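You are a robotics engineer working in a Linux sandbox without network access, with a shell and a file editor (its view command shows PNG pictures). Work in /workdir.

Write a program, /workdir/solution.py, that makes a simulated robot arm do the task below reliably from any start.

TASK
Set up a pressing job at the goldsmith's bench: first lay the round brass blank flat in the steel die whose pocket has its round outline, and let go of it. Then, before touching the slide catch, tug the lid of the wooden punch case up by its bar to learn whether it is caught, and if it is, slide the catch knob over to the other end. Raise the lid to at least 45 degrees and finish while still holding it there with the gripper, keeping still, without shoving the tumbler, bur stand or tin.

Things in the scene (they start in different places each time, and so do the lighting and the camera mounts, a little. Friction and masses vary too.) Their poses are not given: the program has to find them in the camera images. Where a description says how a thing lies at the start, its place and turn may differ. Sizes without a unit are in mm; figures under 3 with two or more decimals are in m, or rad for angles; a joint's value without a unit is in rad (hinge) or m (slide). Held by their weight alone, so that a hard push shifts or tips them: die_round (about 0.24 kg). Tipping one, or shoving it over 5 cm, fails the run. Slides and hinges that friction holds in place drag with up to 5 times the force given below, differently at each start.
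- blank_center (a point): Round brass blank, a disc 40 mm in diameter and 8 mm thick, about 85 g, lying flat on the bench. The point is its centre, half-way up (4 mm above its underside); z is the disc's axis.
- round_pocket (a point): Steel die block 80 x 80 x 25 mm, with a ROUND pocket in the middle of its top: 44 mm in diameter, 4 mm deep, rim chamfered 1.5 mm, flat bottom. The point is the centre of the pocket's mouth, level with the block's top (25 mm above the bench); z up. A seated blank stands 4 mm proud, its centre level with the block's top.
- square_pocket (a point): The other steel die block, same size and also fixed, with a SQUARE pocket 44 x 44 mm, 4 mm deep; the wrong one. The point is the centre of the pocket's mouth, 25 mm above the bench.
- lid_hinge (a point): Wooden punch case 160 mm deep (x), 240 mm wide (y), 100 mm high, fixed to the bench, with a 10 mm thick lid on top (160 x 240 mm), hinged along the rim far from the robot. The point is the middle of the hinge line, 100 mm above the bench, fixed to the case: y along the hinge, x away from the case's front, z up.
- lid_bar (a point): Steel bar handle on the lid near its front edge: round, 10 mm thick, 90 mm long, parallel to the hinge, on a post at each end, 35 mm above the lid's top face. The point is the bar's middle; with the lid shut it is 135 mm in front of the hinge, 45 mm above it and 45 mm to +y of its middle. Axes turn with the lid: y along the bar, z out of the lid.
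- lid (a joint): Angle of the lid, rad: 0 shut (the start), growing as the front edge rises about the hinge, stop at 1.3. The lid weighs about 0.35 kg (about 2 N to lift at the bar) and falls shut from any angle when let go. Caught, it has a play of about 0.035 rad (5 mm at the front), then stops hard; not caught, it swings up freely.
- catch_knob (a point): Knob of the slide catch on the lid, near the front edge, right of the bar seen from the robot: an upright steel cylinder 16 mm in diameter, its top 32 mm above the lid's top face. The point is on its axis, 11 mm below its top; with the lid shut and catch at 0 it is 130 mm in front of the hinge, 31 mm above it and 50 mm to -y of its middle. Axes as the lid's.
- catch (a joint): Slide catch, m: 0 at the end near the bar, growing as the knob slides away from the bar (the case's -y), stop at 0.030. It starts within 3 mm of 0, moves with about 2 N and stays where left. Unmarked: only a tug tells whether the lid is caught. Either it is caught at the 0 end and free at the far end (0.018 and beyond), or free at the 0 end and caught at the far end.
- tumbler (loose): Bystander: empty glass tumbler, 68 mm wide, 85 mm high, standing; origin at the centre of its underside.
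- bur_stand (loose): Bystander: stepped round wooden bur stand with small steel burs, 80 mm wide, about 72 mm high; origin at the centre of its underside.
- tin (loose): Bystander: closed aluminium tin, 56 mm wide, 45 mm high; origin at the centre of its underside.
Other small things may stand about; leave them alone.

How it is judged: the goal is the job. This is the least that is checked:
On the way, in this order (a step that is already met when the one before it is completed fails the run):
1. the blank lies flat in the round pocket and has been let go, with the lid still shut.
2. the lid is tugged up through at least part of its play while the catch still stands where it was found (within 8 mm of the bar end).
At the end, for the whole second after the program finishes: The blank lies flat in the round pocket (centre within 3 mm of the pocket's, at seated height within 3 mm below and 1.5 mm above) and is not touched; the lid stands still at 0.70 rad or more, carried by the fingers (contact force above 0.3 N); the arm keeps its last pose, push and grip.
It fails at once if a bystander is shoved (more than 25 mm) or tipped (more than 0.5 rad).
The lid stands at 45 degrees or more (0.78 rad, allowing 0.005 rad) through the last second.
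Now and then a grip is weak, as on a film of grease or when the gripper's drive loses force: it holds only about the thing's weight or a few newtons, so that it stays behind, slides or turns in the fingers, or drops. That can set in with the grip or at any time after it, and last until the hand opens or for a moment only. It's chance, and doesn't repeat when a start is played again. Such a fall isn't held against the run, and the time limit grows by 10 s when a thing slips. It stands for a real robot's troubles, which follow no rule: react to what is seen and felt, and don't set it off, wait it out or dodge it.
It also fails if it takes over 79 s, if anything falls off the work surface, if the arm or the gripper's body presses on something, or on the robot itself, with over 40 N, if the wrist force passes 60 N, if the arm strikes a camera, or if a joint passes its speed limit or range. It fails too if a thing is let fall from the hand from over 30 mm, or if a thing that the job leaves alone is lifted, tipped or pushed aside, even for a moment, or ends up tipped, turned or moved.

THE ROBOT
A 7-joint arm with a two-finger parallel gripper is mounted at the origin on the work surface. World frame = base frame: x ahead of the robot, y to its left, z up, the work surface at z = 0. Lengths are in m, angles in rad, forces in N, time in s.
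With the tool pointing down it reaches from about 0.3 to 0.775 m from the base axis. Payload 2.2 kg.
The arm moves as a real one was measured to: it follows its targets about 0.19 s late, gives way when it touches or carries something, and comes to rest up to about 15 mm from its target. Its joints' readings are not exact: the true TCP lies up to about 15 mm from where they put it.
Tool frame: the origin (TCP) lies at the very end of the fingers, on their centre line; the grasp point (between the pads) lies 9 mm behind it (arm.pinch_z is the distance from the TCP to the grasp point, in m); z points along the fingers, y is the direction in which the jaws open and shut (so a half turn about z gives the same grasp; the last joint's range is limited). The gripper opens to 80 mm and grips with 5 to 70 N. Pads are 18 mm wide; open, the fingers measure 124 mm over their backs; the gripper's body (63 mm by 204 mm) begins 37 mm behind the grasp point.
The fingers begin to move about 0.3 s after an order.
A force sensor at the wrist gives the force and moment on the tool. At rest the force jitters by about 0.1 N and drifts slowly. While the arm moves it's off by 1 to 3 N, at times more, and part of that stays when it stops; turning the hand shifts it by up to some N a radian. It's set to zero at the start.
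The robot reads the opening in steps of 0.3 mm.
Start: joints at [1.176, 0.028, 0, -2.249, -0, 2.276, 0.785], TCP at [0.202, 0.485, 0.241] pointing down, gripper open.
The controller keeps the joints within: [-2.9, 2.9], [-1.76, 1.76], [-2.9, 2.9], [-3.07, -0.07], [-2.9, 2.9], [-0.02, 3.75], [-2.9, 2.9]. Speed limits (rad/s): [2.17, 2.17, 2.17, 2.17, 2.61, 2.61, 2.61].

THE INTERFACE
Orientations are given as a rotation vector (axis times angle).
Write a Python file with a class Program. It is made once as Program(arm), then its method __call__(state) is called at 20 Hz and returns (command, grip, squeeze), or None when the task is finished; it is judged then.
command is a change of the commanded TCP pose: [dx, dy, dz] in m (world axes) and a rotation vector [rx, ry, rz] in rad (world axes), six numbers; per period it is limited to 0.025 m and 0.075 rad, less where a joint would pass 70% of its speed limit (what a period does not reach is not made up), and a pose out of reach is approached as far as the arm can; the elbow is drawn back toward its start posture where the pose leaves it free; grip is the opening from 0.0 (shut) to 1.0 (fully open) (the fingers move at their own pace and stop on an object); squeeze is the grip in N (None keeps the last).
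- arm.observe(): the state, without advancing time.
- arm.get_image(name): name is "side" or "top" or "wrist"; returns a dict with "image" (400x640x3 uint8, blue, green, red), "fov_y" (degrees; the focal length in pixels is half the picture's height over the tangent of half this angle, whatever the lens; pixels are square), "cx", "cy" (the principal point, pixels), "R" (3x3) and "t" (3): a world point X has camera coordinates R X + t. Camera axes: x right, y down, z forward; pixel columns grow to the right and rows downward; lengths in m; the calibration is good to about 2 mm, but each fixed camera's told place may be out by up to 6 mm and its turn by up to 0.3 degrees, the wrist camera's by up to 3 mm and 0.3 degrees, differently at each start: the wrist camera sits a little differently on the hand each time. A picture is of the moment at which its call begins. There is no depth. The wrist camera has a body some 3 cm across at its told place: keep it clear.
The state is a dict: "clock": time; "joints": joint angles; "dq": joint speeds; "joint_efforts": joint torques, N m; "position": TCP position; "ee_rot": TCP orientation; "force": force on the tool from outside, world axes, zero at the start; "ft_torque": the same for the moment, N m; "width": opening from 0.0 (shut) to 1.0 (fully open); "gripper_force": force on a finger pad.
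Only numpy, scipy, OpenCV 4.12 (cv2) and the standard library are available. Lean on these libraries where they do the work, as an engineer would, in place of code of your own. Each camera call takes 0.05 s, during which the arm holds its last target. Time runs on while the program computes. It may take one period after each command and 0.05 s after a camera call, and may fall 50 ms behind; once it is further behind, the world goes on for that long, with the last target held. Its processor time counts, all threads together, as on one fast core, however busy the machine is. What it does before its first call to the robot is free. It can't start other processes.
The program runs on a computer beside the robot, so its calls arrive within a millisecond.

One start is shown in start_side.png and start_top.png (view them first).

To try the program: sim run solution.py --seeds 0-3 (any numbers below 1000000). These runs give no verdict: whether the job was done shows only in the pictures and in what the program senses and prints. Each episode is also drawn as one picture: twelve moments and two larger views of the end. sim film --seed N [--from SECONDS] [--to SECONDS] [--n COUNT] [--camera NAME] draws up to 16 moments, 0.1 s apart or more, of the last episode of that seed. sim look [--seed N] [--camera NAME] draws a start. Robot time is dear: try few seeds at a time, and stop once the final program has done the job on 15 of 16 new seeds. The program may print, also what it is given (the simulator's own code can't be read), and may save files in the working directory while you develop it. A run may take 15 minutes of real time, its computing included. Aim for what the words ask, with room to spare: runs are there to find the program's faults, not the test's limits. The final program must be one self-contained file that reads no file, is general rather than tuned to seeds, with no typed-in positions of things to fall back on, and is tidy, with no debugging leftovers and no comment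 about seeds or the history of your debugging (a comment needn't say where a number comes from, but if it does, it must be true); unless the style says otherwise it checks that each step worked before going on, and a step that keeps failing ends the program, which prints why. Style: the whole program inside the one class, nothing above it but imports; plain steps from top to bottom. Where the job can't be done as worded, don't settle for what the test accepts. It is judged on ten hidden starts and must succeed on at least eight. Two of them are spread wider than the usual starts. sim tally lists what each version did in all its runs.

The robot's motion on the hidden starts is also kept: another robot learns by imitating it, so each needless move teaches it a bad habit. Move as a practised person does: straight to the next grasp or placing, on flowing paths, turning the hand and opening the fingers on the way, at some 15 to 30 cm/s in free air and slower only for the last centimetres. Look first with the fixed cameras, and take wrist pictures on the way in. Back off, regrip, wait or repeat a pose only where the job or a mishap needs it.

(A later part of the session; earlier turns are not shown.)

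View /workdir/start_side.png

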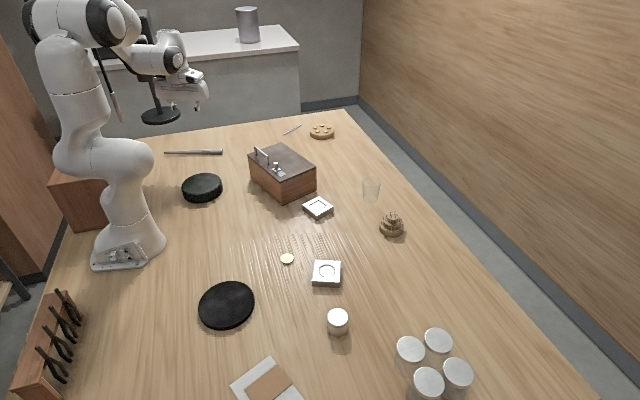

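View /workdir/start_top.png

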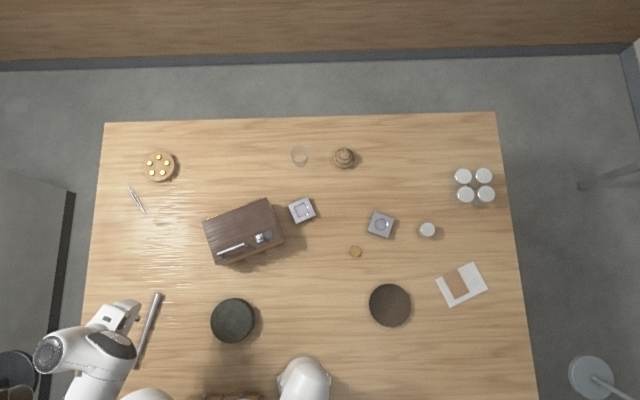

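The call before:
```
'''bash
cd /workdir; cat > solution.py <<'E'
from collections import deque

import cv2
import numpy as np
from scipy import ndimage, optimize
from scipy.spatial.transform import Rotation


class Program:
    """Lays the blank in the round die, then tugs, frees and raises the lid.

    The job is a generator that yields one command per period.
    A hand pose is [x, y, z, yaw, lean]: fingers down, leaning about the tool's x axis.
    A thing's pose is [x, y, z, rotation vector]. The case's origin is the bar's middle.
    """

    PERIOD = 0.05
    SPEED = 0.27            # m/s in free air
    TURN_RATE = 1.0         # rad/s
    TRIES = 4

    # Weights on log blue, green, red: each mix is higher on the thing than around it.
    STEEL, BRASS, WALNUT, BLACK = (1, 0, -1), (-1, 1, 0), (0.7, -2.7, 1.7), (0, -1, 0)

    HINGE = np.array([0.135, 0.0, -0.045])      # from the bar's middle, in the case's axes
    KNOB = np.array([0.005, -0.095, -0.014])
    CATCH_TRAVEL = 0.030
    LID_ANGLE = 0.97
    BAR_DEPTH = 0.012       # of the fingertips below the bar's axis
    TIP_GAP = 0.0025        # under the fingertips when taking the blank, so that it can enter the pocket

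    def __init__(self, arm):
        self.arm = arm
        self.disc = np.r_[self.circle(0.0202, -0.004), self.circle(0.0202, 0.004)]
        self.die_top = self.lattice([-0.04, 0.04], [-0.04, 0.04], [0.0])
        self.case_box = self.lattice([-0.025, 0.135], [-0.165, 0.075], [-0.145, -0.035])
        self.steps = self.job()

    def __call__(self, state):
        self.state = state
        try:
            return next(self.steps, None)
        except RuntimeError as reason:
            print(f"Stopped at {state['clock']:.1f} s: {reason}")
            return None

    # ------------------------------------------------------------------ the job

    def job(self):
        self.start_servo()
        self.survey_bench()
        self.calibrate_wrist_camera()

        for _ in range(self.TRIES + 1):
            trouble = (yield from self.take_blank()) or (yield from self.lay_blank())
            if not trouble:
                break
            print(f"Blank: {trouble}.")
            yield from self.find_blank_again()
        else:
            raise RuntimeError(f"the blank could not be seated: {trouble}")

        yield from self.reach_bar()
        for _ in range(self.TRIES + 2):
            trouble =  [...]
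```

View /workdir/pics/m0.png

View /workdir/pics/m1.png

```text
0 [0.34  0.002 0.004] round [ 0.248 -0.358] yaw [21. 29.] room [0.02] [0.025] [0.    0.08  0.204 0.08  0.105 0.08 ] [-1.046  1.039 -0.438] 171 0.083
1 [0.296 0.002 0.002] round [ 0.481 -0.615] yaw [91. 97.] room [0.077] [0.048] [0.    0.08  0.084 0.08  0.045 0.08 ] [-1.086 -2.21   0.682] 167 0.041
2 [0.29  0.002 0.003] round [-0.308  0.444] yaw [87. 93.] room [0.061] [0.098] [0.    0.13  0.084 0.08  0.045 0.08 ] [-1.761  0.414  0.995] 178 0.071
3 [0.286 0.002 0.004] round [0.054 0.581] yaw [59. 71.] room [0.02] [0.068] [0.    0.13  0.134 0.13  0.045 0.08 ] [ 0.781  0.272 -0.556] 171 0.081
4 [0.29  0.002 0.003] round [0.372 0.038] yaw [-31. -56.] room [0.028] [0.025] [0.    0.08  0.084 0.08  0.105 0.08 ] [1.049 0.111 2.975] 171 0.065
5 [0.305 0.002 0.003] round [ 0.746 -0.714] yaw [88. 96.] room [0.02] [0.106] [0.    0.08  0.134 0.08  0.045 0.08 ] [2.53  0.779 2.007] 163 0.079
6 [0.298 0.001 0.009] round [ 0.234 -0.197] yaw [153. 148.] room [0.022] [0.016] [0.06  0.2   0.204 0.13  0.105 0.08 ] [ 0.094  1.178 -0.952] 133 0.083
7 [0.339 0.002 0.003] round [ 0.331 -0.361] yaw [-19.  -8.] room [0.017] [0.024] [0.    0.08  0.134 0.08  0.045 0.08 ] [ 0.508 -0.832  0.042] 180 0.086
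8 [0.314 0.002 0.003] round [-0.096  0.493] yaw [60. 72.] room [0.025] [0.086] [0.    0.08  0.084 0.08  0.046 0.08 ] [-0.252 -1.091 -0.015] 214 0.086
9 [0.302 0.002 0.002] round [0.741 0.057] yaw [ 98. 107.] room [0.02] [0.027] [0.    0.08  0.084 0.08  0.045 0.08 ] [ 0.466  1.266 -0.287] 195 0.06
10 [0.297 0.002 0.002] round [ 0.233 -0.27 ] yaw [ 94. 102.] room [0.044] [0.066] [0.    0.08  0.084 0.08  0.045 0.08 ] [-1.293 -1.811  1.965] 139 0.069
11 [0.325 0.002 0.004] round [ 0.6   -0.323] yaw [79. 80.] room [0.023] [0.072] [0.    0.2   0.134 0.08  0.045 0.08 ] [-1.825  0.82   1.634] 169 0.057
12 [0.293 0.002 0.006] round [0.518 0.043] yaw [90. 86.] room [0.02] [0.034] [0.    0.28  0.134 0.13  0.045 0.08 ] [ 1.553 -0.069 -1.265] 175 0.064
13 [0.345 0.003 0.005] round [-0.169  0.458] yaw [86. 89.] room [0.02] [0.052] [0.    0.13  0.084 0.08  0.045 0.08 ] [ 0.411  1.527 -0.811] 152 0.057
14 [0.359 0.002 0.004] round [ 0.54  -0.281] yaw [141. 138.] room [0.022] [0.051] [0.    0.2   0.134 0.08  0.045 0.08 ] [-0.748  0.89  -0.053] 196 0.064
15 [0.294 0.002 0.002] round [ 0.661 -0.449] yaw [58. 57.] room [0.05] [0.016] [0.    0.08  0.084 0.08  0.105 0.08 ] [ 1.228 -2.512 -1.334] 103 0.052
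16 [0.302 0.002 0.003] round [ 0.671 -0.472] yaw [58. 38.] room [0.023] [0.022] [0.    0.08  0.084 0.08  0.045 0.08 ] [-0.817 -0.378 -1.152] 172 0.07
17 [0.307 0.001 0.003] round [ 0.566 -0.14 ] yaw [77. 80.] room [0.029] [0.054] [0.    0.08  0.084 0.08  0.046 0.08 ] [ 2.3   -0.638 -1.508] 115 0.052
18 [0.396 0.002 0.003] round [ 0.775 -0.266] yaw [75. 79.] room [0.047] [0.028] [0.    0.08  0.084 0.08  0.105 0.08 ] [-1.112  0.565 -1.486] 167 0.047
19 [0.483 0.003 0.005] round [0.6   0.194] yaw [50. 53.] room [0.024] [0.027] [0.    0.13  0.084 0.08  0.046 0.08 ] [-0.357 -1.334  0.73 ] 153 0.076
20 [0.353 0.001 0.003] round [ 0.489 -0.302] yaw [107. 131.] room [0.02] [0.025] [0.06  0.08  0.084 0.08  0.105 0.08 ] [ 0.781  0.216 -0.588] 133 0.047
21 [0.291 0.002 0.002] round [-0.294  0.447] yaw [71. 77.] room [0.023] [0.127] [0.    0.08  0.084 0.08  0.045 0.08 ] [ 1.366  0.059 -0.001] 144 0.064
22 [0.301 0.002 0.004] round [ 0.808 -0.129] yaw [ 96. 105.] room [0.02] [0.045] [0.    0.2   0.084 0.08  0.045 0.08 ] [-1.21   0.573  2.158] 167 0.078
23 [0.295 0.002 0.007] round [ 0.532 -0.131] yaw [82. 79.] room [0.022] [0.025] [0.06  0.2   0.084 0.08  0.045 0.08 ] [ 0.042  0.195 -1.888] 178 0.062
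```

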